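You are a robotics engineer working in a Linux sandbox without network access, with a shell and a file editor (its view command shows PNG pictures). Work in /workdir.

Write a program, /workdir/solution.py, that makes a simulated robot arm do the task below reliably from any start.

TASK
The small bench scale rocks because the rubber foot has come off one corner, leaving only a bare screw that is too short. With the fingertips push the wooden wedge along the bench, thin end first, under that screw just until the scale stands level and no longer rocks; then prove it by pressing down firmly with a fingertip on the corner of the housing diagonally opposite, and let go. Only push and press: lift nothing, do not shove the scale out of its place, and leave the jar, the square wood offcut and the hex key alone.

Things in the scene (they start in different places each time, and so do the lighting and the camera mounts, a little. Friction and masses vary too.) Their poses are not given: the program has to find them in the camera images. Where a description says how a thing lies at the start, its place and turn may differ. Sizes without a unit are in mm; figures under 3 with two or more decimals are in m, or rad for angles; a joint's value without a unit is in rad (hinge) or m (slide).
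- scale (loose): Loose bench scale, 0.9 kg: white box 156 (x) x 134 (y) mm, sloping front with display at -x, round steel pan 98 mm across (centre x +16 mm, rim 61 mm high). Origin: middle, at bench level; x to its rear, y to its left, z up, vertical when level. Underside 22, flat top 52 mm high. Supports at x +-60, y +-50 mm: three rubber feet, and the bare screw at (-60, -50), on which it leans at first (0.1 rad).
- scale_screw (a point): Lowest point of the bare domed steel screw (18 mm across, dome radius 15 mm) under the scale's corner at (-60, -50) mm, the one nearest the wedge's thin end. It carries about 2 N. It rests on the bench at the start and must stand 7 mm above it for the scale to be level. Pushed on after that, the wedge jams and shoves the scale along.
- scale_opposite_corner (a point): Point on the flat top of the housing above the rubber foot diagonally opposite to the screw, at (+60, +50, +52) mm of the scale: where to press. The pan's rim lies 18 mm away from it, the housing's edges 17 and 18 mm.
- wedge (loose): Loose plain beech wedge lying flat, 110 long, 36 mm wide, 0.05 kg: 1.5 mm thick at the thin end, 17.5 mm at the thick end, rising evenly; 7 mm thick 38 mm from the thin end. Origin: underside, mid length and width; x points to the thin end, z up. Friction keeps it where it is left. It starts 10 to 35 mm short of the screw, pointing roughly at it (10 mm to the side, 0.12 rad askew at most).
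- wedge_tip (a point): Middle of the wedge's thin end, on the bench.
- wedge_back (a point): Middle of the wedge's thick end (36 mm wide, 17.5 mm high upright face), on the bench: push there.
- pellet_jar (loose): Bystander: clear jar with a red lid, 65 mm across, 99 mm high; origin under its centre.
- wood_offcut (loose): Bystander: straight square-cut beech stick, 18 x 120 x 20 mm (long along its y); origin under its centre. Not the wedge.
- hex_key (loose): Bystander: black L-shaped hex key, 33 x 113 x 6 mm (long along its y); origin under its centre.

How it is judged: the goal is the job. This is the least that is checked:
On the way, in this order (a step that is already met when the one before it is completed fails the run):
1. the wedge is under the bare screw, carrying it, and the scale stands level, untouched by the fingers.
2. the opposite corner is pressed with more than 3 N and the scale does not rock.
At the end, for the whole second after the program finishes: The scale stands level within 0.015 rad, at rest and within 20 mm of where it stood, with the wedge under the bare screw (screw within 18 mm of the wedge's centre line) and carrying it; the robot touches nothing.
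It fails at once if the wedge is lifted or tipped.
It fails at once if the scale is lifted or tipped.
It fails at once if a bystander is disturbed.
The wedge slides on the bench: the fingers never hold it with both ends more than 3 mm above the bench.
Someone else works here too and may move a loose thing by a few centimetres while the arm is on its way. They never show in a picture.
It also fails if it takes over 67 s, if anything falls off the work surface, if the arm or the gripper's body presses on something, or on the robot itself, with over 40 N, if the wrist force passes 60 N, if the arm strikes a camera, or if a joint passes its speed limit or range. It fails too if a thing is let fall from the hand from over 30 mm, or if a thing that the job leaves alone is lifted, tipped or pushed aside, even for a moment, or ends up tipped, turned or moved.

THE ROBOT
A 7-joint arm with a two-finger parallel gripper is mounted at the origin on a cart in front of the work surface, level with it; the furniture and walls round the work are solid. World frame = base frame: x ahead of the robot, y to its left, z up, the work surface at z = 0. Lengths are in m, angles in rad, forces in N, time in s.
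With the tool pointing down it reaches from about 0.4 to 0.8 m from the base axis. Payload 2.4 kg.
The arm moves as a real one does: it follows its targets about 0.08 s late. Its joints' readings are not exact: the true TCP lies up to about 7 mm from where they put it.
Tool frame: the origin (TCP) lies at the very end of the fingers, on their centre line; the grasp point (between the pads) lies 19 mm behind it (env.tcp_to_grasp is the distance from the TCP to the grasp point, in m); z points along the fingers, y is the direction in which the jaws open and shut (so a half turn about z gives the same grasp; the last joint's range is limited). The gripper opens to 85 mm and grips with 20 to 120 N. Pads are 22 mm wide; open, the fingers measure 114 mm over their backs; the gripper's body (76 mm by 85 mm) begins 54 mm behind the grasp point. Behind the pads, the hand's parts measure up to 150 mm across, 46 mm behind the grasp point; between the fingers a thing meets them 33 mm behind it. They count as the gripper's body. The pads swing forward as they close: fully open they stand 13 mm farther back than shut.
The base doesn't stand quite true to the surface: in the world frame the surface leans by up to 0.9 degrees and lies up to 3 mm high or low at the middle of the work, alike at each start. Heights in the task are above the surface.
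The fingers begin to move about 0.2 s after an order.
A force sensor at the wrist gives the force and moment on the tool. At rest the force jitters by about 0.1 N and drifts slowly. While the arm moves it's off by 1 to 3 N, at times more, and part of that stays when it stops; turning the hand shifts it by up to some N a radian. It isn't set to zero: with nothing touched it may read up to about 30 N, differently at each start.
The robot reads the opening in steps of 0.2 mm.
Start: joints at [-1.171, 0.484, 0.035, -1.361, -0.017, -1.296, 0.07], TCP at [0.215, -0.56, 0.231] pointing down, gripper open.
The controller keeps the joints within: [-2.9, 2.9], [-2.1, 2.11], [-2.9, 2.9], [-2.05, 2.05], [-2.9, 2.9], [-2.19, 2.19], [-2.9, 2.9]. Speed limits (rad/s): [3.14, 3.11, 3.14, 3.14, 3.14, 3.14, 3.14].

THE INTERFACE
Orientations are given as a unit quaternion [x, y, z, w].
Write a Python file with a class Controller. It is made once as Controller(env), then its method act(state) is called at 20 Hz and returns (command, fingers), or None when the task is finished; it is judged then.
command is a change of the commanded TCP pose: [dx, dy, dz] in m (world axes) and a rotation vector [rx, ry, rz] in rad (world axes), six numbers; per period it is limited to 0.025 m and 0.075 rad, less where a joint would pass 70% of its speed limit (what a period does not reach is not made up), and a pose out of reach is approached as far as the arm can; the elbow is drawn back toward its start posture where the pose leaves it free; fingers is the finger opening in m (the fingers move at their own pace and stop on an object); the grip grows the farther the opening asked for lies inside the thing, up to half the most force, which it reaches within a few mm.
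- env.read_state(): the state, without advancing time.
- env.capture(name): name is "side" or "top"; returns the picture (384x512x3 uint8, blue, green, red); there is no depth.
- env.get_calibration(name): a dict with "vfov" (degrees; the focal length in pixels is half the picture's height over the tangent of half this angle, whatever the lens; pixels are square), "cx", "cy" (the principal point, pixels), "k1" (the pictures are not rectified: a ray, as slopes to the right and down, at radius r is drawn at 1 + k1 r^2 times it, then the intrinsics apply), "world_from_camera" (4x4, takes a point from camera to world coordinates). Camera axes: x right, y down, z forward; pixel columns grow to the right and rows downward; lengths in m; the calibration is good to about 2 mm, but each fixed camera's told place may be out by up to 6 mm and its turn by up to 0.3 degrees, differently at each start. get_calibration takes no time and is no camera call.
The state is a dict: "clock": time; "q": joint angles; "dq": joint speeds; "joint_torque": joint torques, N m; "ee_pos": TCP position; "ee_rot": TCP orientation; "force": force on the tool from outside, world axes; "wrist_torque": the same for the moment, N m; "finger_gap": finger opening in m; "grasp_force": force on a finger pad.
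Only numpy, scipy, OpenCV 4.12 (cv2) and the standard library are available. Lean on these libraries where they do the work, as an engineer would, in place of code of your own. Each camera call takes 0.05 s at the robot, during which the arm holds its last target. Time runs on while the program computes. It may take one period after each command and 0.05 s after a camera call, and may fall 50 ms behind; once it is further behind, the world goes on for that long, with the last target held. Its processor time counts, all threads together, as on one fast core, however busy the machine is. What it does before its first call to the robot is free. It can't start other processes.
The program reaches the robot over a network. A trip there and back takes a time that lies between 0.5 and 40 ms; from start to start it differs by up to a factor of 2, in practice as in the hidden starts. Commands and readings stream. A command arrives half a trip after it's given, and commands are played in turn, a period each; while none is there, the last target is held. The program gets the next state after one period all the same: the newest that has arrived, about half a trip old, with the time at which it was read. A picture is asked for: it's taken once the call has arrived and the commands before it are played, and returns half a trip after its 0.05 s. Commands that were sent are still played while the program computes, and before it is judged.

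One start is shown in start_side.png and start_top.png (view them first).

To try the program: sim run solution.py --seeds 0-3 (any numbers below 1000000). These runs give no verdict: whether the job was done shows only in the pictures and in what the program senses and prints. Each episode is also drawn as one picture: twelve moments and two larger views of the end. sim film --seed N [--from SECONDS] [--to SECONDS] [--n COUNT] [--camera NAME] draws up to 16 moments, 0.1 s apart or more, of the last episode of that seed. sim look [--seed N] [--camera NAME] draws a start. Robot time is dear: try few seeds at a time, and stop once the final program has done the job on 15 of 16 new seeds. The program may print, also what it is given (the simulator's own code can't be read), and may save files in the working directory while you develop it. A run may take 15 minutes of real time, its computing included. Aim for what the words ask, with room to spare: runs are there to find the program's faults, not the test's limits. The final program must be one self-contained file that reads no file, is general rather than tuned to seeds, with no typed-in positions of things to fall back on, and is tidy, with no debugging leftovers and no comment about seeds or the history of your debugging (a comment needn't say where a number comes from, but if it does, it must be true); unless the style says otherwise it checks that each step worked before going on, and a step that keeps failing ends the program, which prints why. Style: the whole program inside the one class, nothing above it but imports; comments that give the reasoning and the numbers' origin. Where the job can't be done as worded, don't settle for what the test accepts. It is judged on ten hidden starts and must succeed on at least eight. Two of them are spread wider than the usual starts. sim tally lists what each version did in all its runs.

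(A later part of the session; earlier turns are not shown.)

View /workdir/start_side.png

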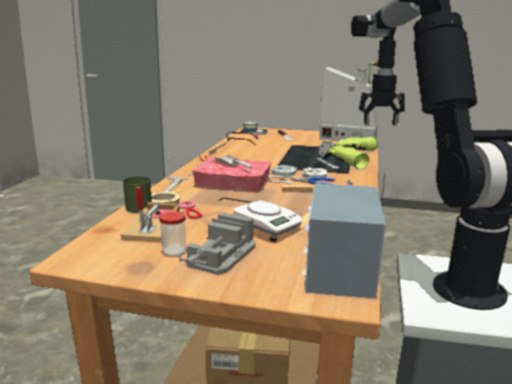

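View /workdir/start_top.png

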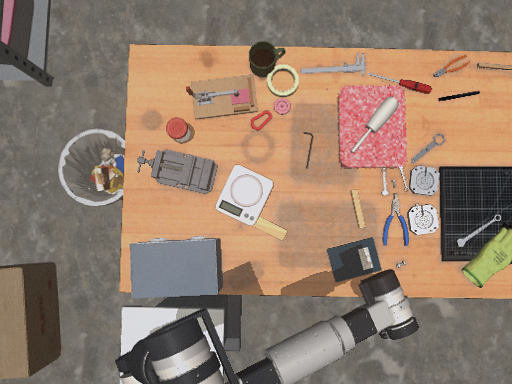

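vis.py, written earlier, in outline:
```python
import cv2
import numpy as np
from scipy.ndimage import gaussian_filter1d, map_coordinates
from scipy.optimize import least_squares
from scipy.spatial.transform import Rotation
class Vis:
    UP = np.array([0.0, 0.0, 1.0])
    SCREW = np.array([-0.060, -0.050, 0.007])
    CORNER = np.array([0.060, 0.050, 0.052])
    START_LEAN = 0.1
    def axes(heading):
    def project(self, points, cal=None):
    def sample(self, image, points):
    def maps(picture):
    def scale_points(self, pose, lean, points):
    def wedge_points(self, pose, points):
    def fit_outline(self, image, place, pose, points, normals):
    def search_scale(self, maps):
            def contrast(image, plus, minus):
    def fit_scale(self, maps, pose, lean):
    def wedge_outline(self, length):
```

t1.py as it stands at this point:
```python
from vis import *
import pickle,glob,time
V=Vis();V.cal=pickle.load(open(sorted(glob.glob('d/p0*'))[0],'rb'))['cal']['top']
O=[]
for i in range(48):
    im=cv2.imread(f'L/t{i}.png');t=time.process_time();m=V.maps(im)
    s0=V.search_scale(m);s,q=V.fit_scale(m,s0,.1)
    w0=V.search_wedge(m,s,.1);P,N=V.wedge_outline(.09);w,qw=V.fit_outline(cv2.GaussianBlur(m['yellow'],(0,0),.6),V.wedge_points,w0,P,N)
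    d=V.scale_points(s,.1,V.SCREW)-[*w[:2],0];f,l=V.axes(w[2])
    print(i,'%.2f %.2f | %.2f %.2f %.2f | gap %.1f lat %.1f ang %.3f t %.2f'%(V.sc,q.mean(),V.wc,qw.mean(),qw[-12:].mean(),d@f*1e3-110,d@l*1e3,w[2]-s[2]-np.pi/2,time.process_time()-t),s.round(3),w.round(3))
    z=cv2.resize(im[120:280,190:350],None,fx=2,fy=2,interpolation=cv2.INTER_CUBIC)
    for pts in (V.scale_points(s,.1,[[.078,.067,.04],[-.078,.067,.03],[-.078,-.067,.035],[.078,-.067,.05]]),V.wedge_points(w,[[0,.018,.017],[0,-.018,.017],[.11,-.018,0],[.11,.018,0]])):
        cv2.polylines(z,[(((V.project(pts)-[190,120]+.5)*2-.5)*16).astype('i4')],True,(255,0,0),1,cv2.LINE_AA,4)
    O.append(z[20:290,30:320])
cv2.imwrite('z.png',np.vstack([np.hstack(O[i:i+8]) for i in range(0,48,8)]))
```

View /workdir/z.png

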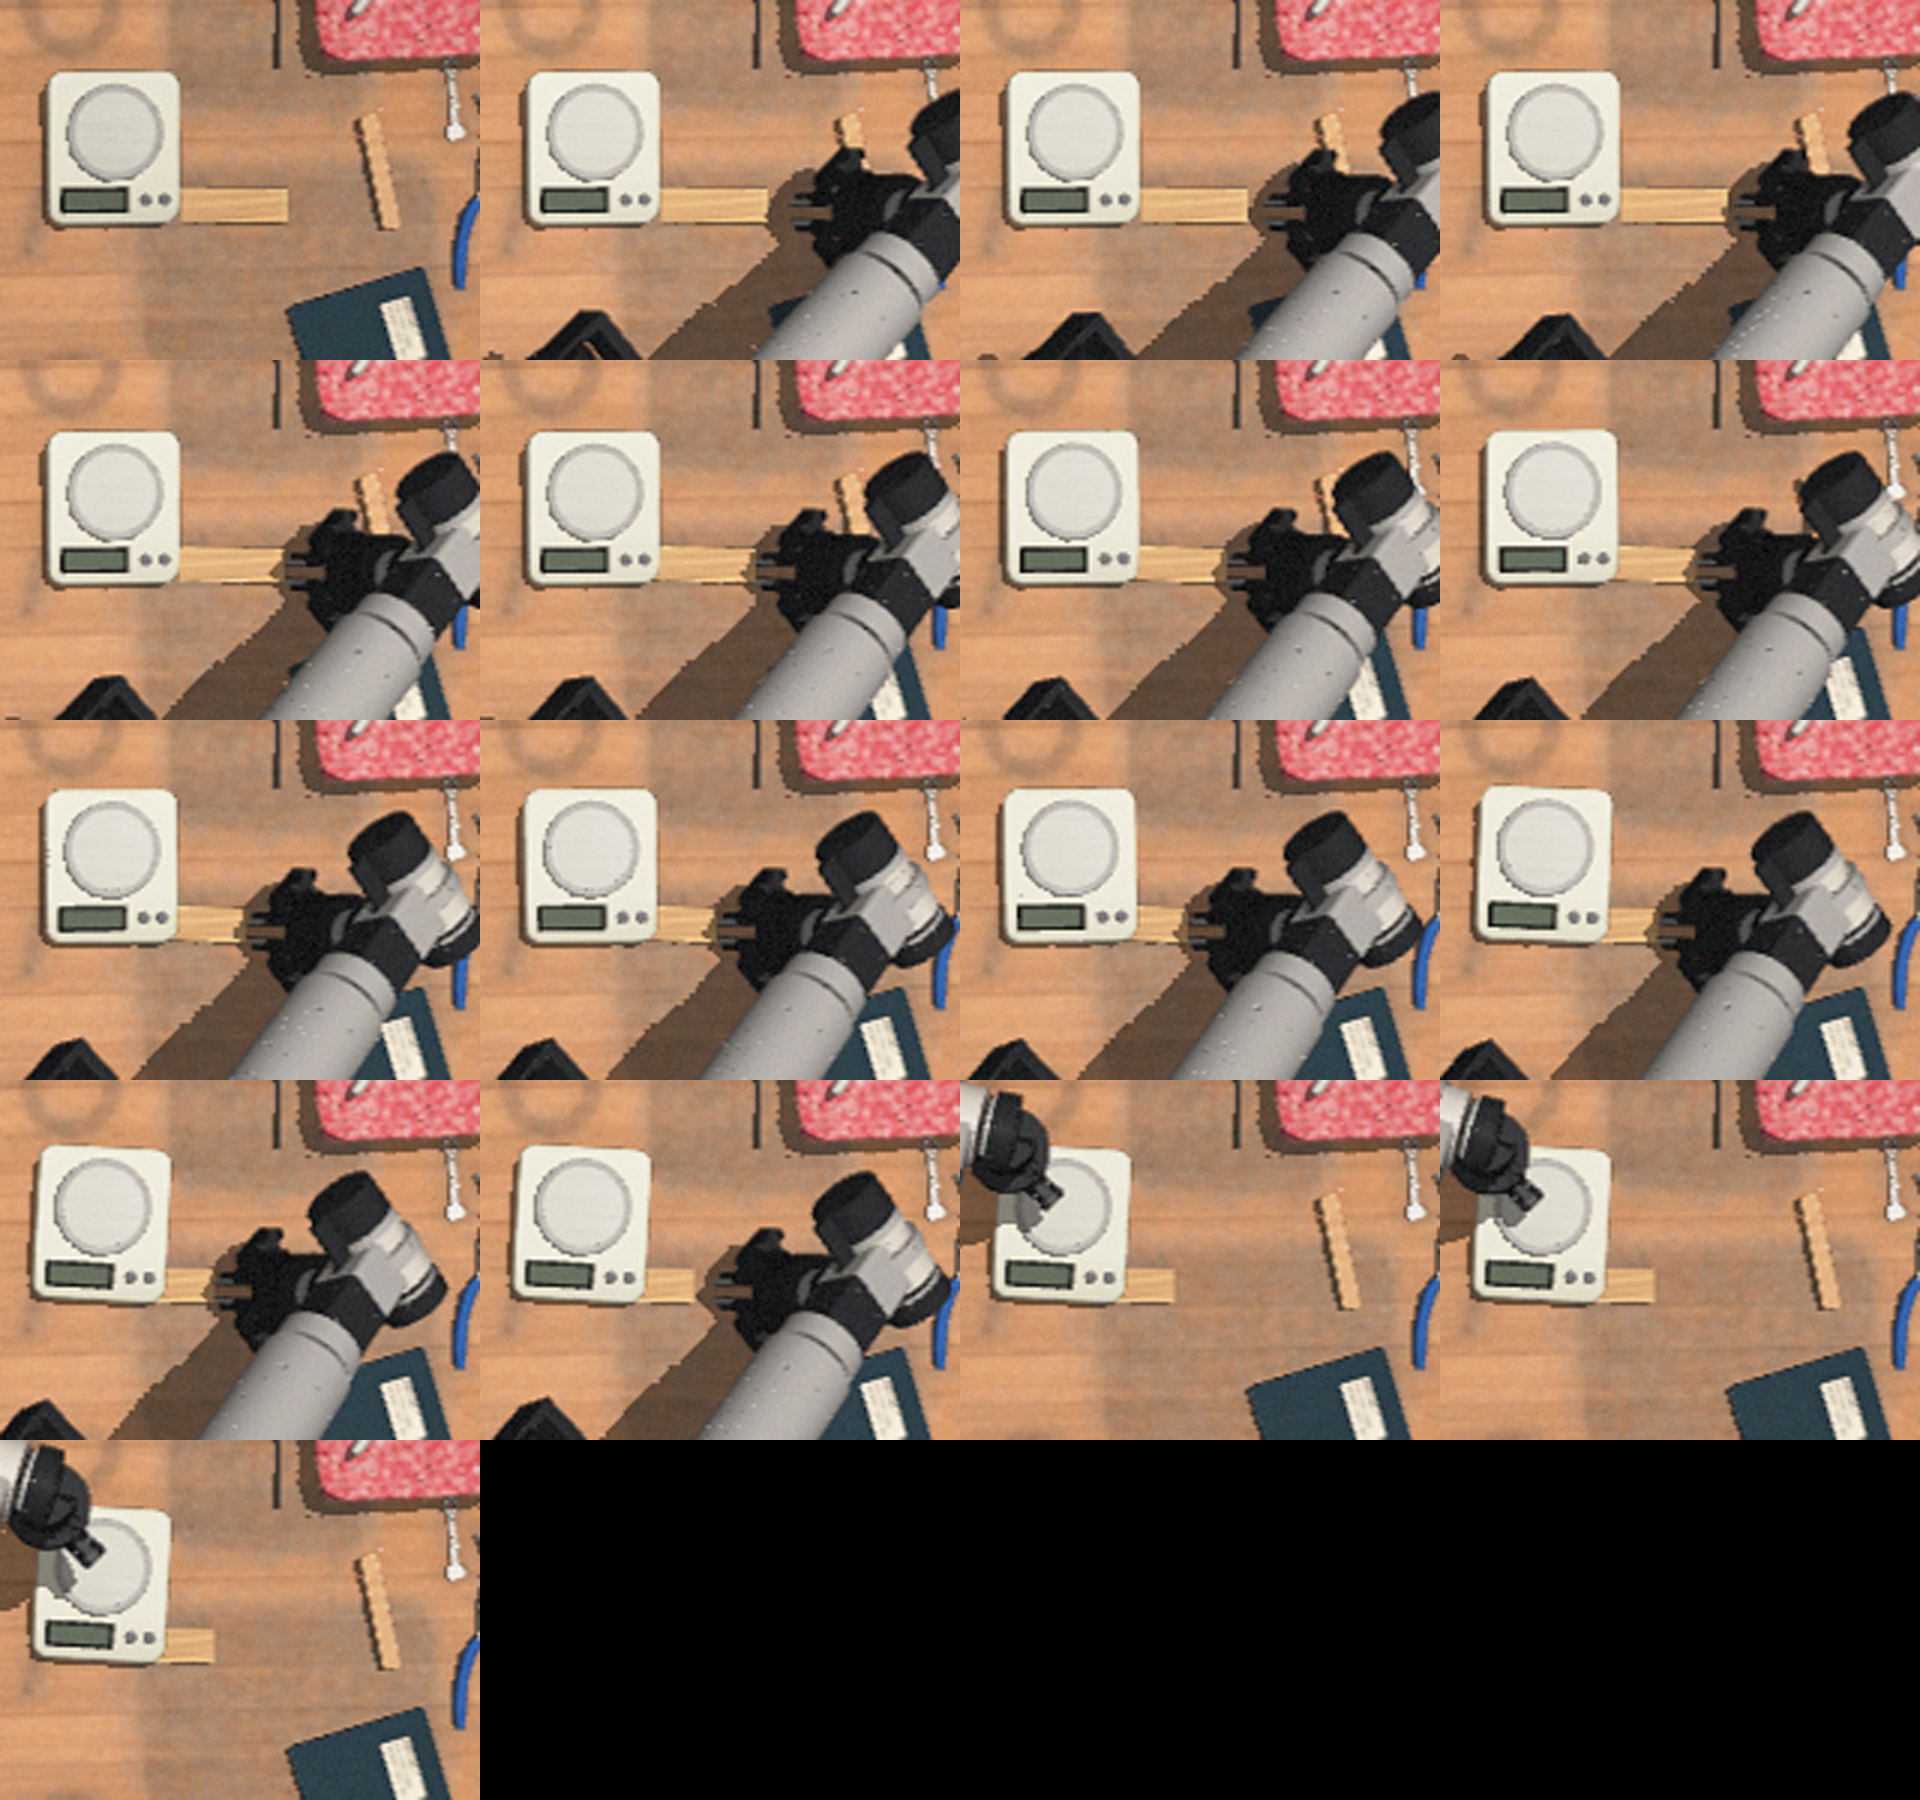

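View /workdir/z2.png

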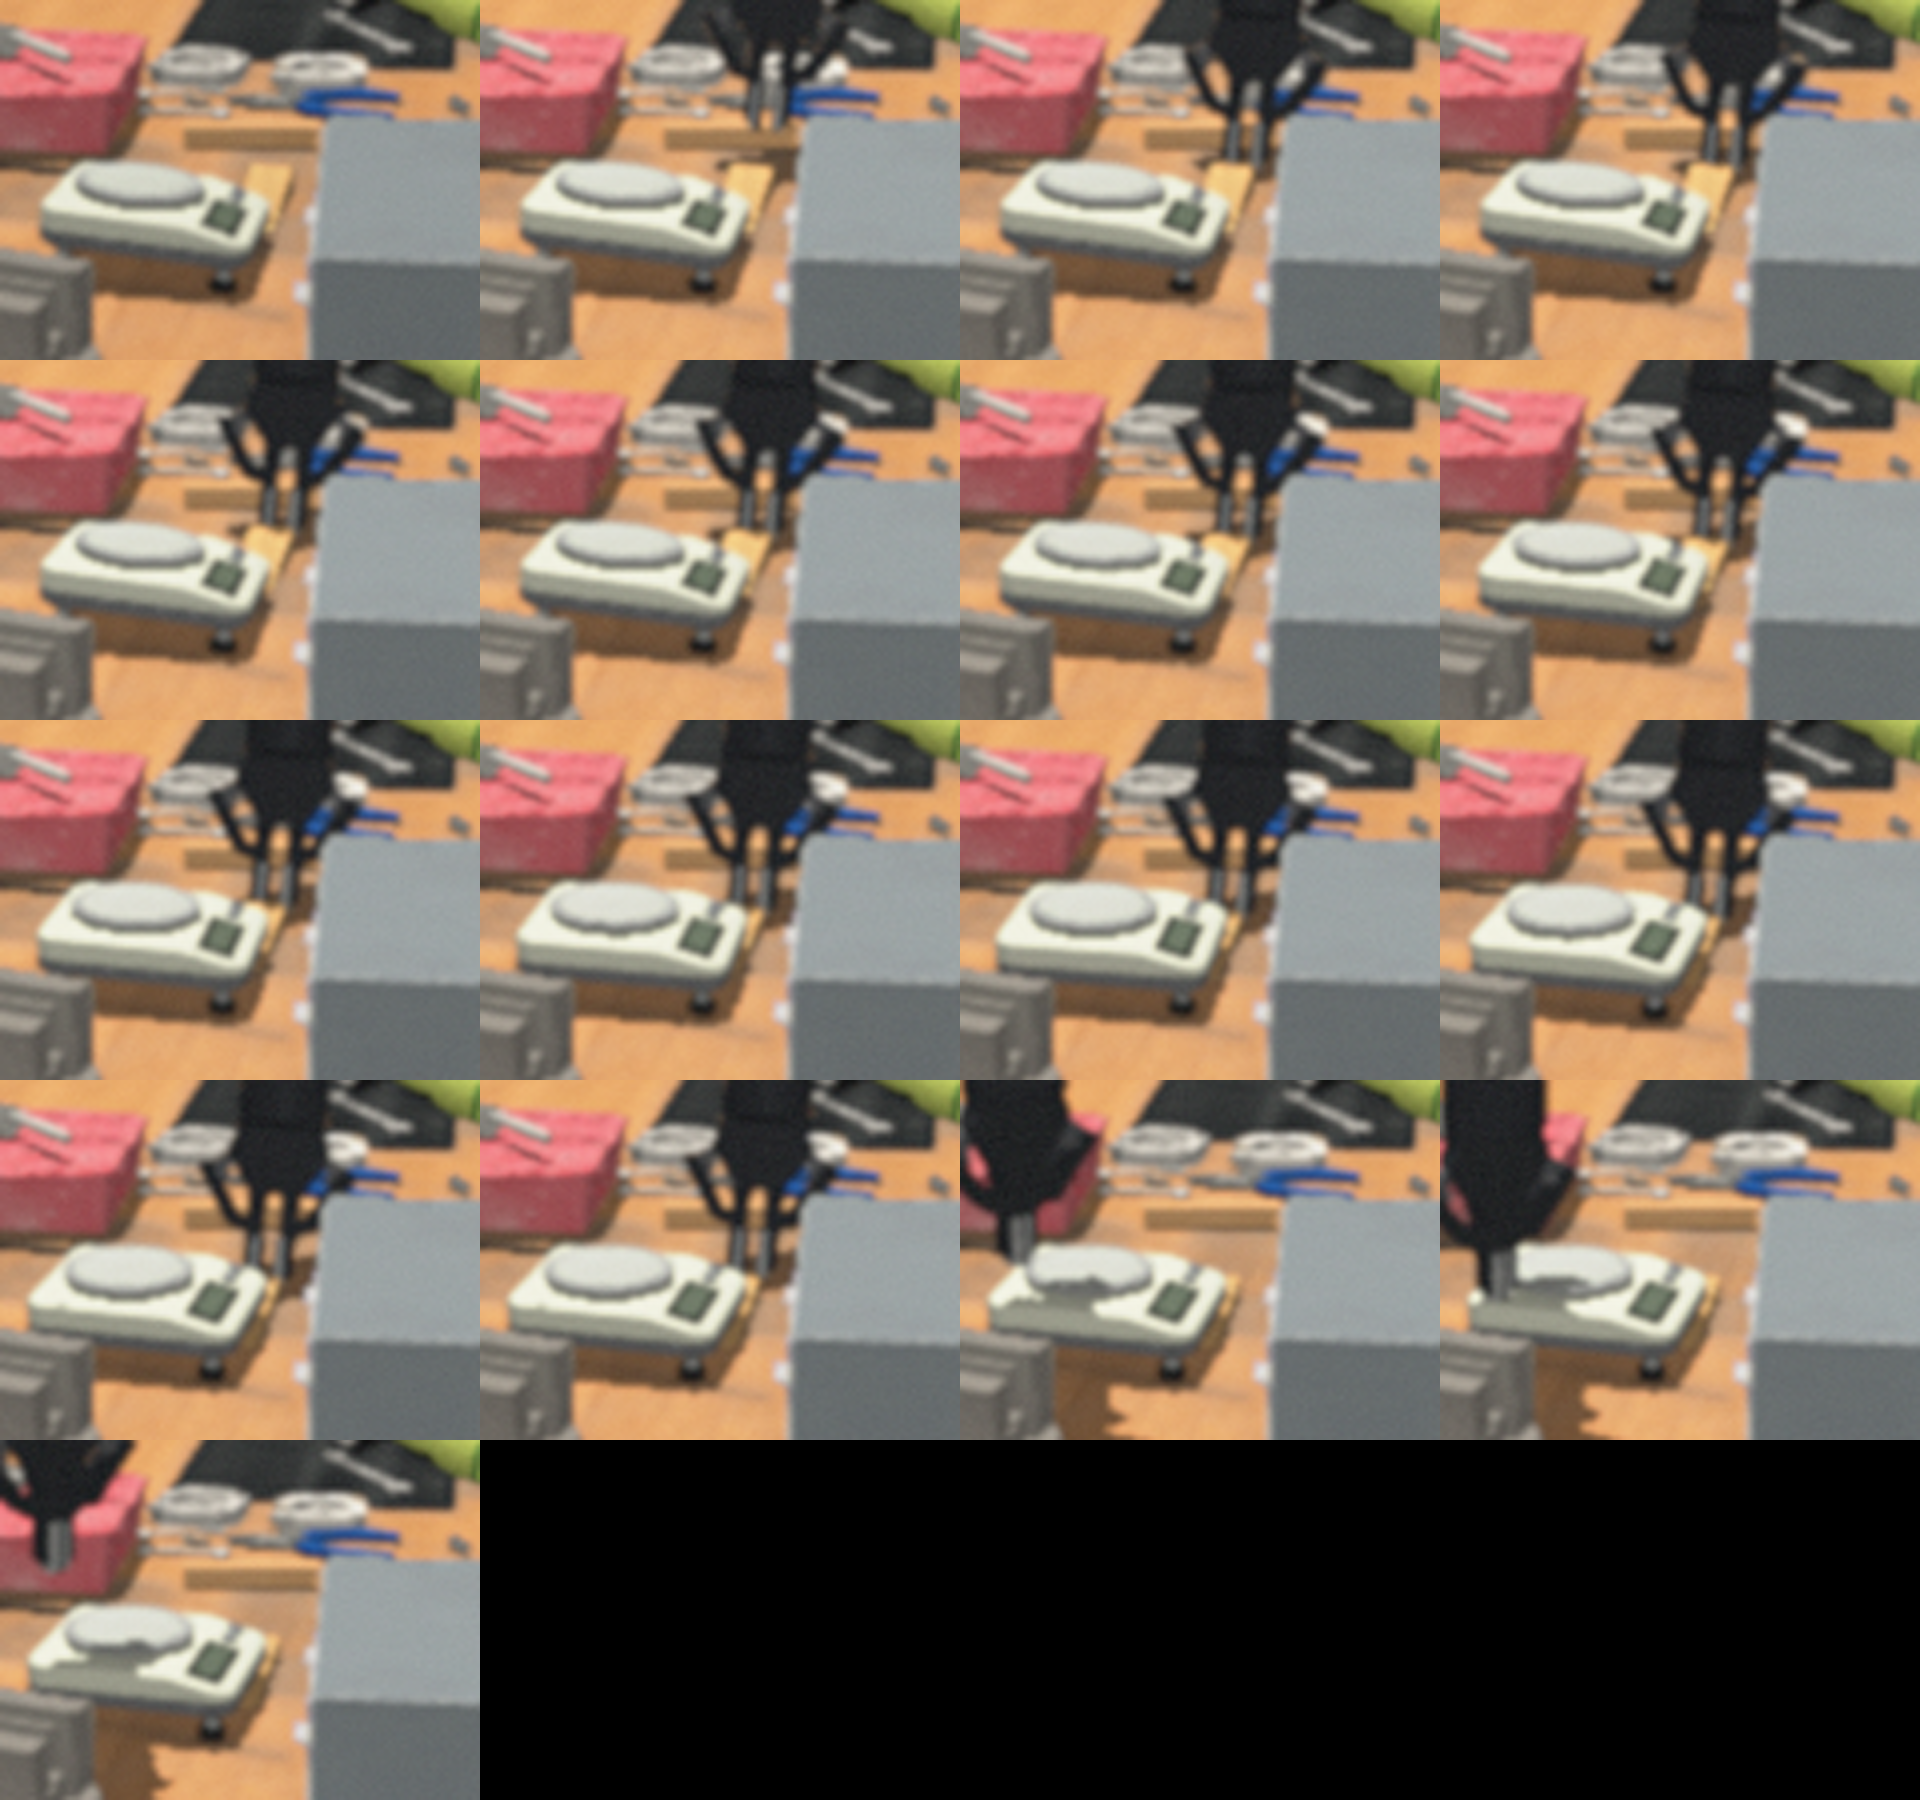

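```bash
cd /workdir; for s in $(seq 48 159); do f=$(sim look --seed $s --camera top | cut -d' ' -f2); mv $f L/t$s.png; done
cat > t2.py <<'E'
from vis import *
import pickle,glob,time
V=Vis();V.cal=pickle.load(open(sorted(glob.glob('d/p0*'))[0],'rb'))['cal']['top']
O=[];R=[]
for i in range(160):
    im=cv2.imread(f'L/t{i}.png');m=V.maps(im)
    s0=V.search_scale(m);s,q=V.fit_scale(m,s0,.1)
    w0=V.search_wedge(m,s,.1);P,N=V.wedge_outline(.09);w,qw=V.fit_outline(cv2.GaussianBlur(m['yellow'],(0,0),.6),V.wedge_points,w0,P,N)
    d=V.scale_points(s,.1,V.SCREW)-[*w[:2],0];f,l=V.axes(w[2])
    R.append([i,V.sc,q.mean(),V.wc,qw.mean(),d@f*1e3-110,d@l*1e3,w[2]-s[2]-np.pi/2,*w])
    z=cv2.resize(im[130:290,215:395],None,fx=2,fy=2,interpolation=cv2.INTER_CUBIC)
    for p in V.project(V.wedge_points(w,[[0,.018,.017],[0,-.018,.017],[.11,-.018,0],[.11,.018,0],[-.036,.015,.02],[-.036,-.015,.02]])):
        cv2.circle(z,tuple(((p-[215,130]+.5)*2).astype(int).tolist()),1,(255,0,0),-1)
    cv2.putText(z,str(i),(5,20),0,.6,(0,0,0),2);O.append(z)
R=np.array(R);np.set_printoptions(precision=2,suppress=True,linewidth=150)
print(R.min(0),R.max(0),R.mean(0),sep='\n');a=np.argsort(R[:,3]+R[:,4])[:10];print(R[a])
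I=[O[i] for i in [*a,*np.argsort(R[:,9])[:10]]]
cv2.imwrite('z.png',np.vstack([np.hstack(I[i:i+5]) for i in range(0,20,5)]))
D=pickle.load(open('d/p1.pkl','rb'));V.cal=D['cal'];T=[]
for k in (1,2,13):
    _,st,im,_=D['pics'][k];m=V.maps(im);f,l=V.axes(1.54)
    a,b=np.meshgrid(np.arange(-50,50,.25)*1e-3,np.arange(-50,50,.25)*1e-3)
    P=st['ee_pos']+[0,0,.005]+a[...,None]*f+b[...,None]*l
    T.append(np.hstack([np.clip(x,0,255) for x in((V.sample(m['grey'],P)+.8)*280,V.sample(im[...,2].astype(float),P),(V.sample(m['yellow'],P)+.1)*1200)]))
cv2.imwrite('z2.png',np.vstack(T).astype('u1'))
E
python3 t2.py
```

View /workdir/z.png

View /workdir/z2.png

```text
[  0.     0.95   0.71   0.68   0.58   6.01 -17.11  -0.13   0.3   -0.51   0.48]
[159.     1.28   1.     0.98   1.    33.84  18.18   0.13   0.56  -0.29   1.76]
[79.5   1.18  0.98  0.92  0.98 19.31  1.85  0.01  0.4  -0.38  1.07]
[[ 56.     1.24   1.     0.7    0.58  24.88   6.73  -0.04   0.48  -0.36   1.37]
 [ 68.     1.06   1.     0.73   0.72  14.78   8.44   0.04   0.31  -0.37   0.73]
 [122.     1.19   1.     0.74   0.85  18.72  17.08  -0.12   0.42  -0.35   0.73]
 [ 84.     1.18   1.     0.77   0.85  16.67  -0.54  -0.05   0.4   -0.35   0.95]
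 [ 86.     1.12   1.     0.86   0.8   12.36   3.9   -0.08   0.38  -0.39   0.61]
 [ 95.     1.14   1.     0.68   1.    21.4   -6.13   0.07   0.4   -0.37   1.1 ]
 [  0.     1.2    1.     0.8    0.88  10.62   4.73   0.05   0.51  -0.42   1.35]
 [127.     1.22   1.     0.81   0.9   18.08  -6.78   0.07   0.41  -0.4    1.4 ]
 [ 81.     1.15   0.82   0.8    0.92  17.49   7.22  -0.09   0.39  -0.41   0.86]
 [110.     1.23   1.     0.85   0.87  11.48  -6.63   0.04   0.46  -0.36   1.46]]
```

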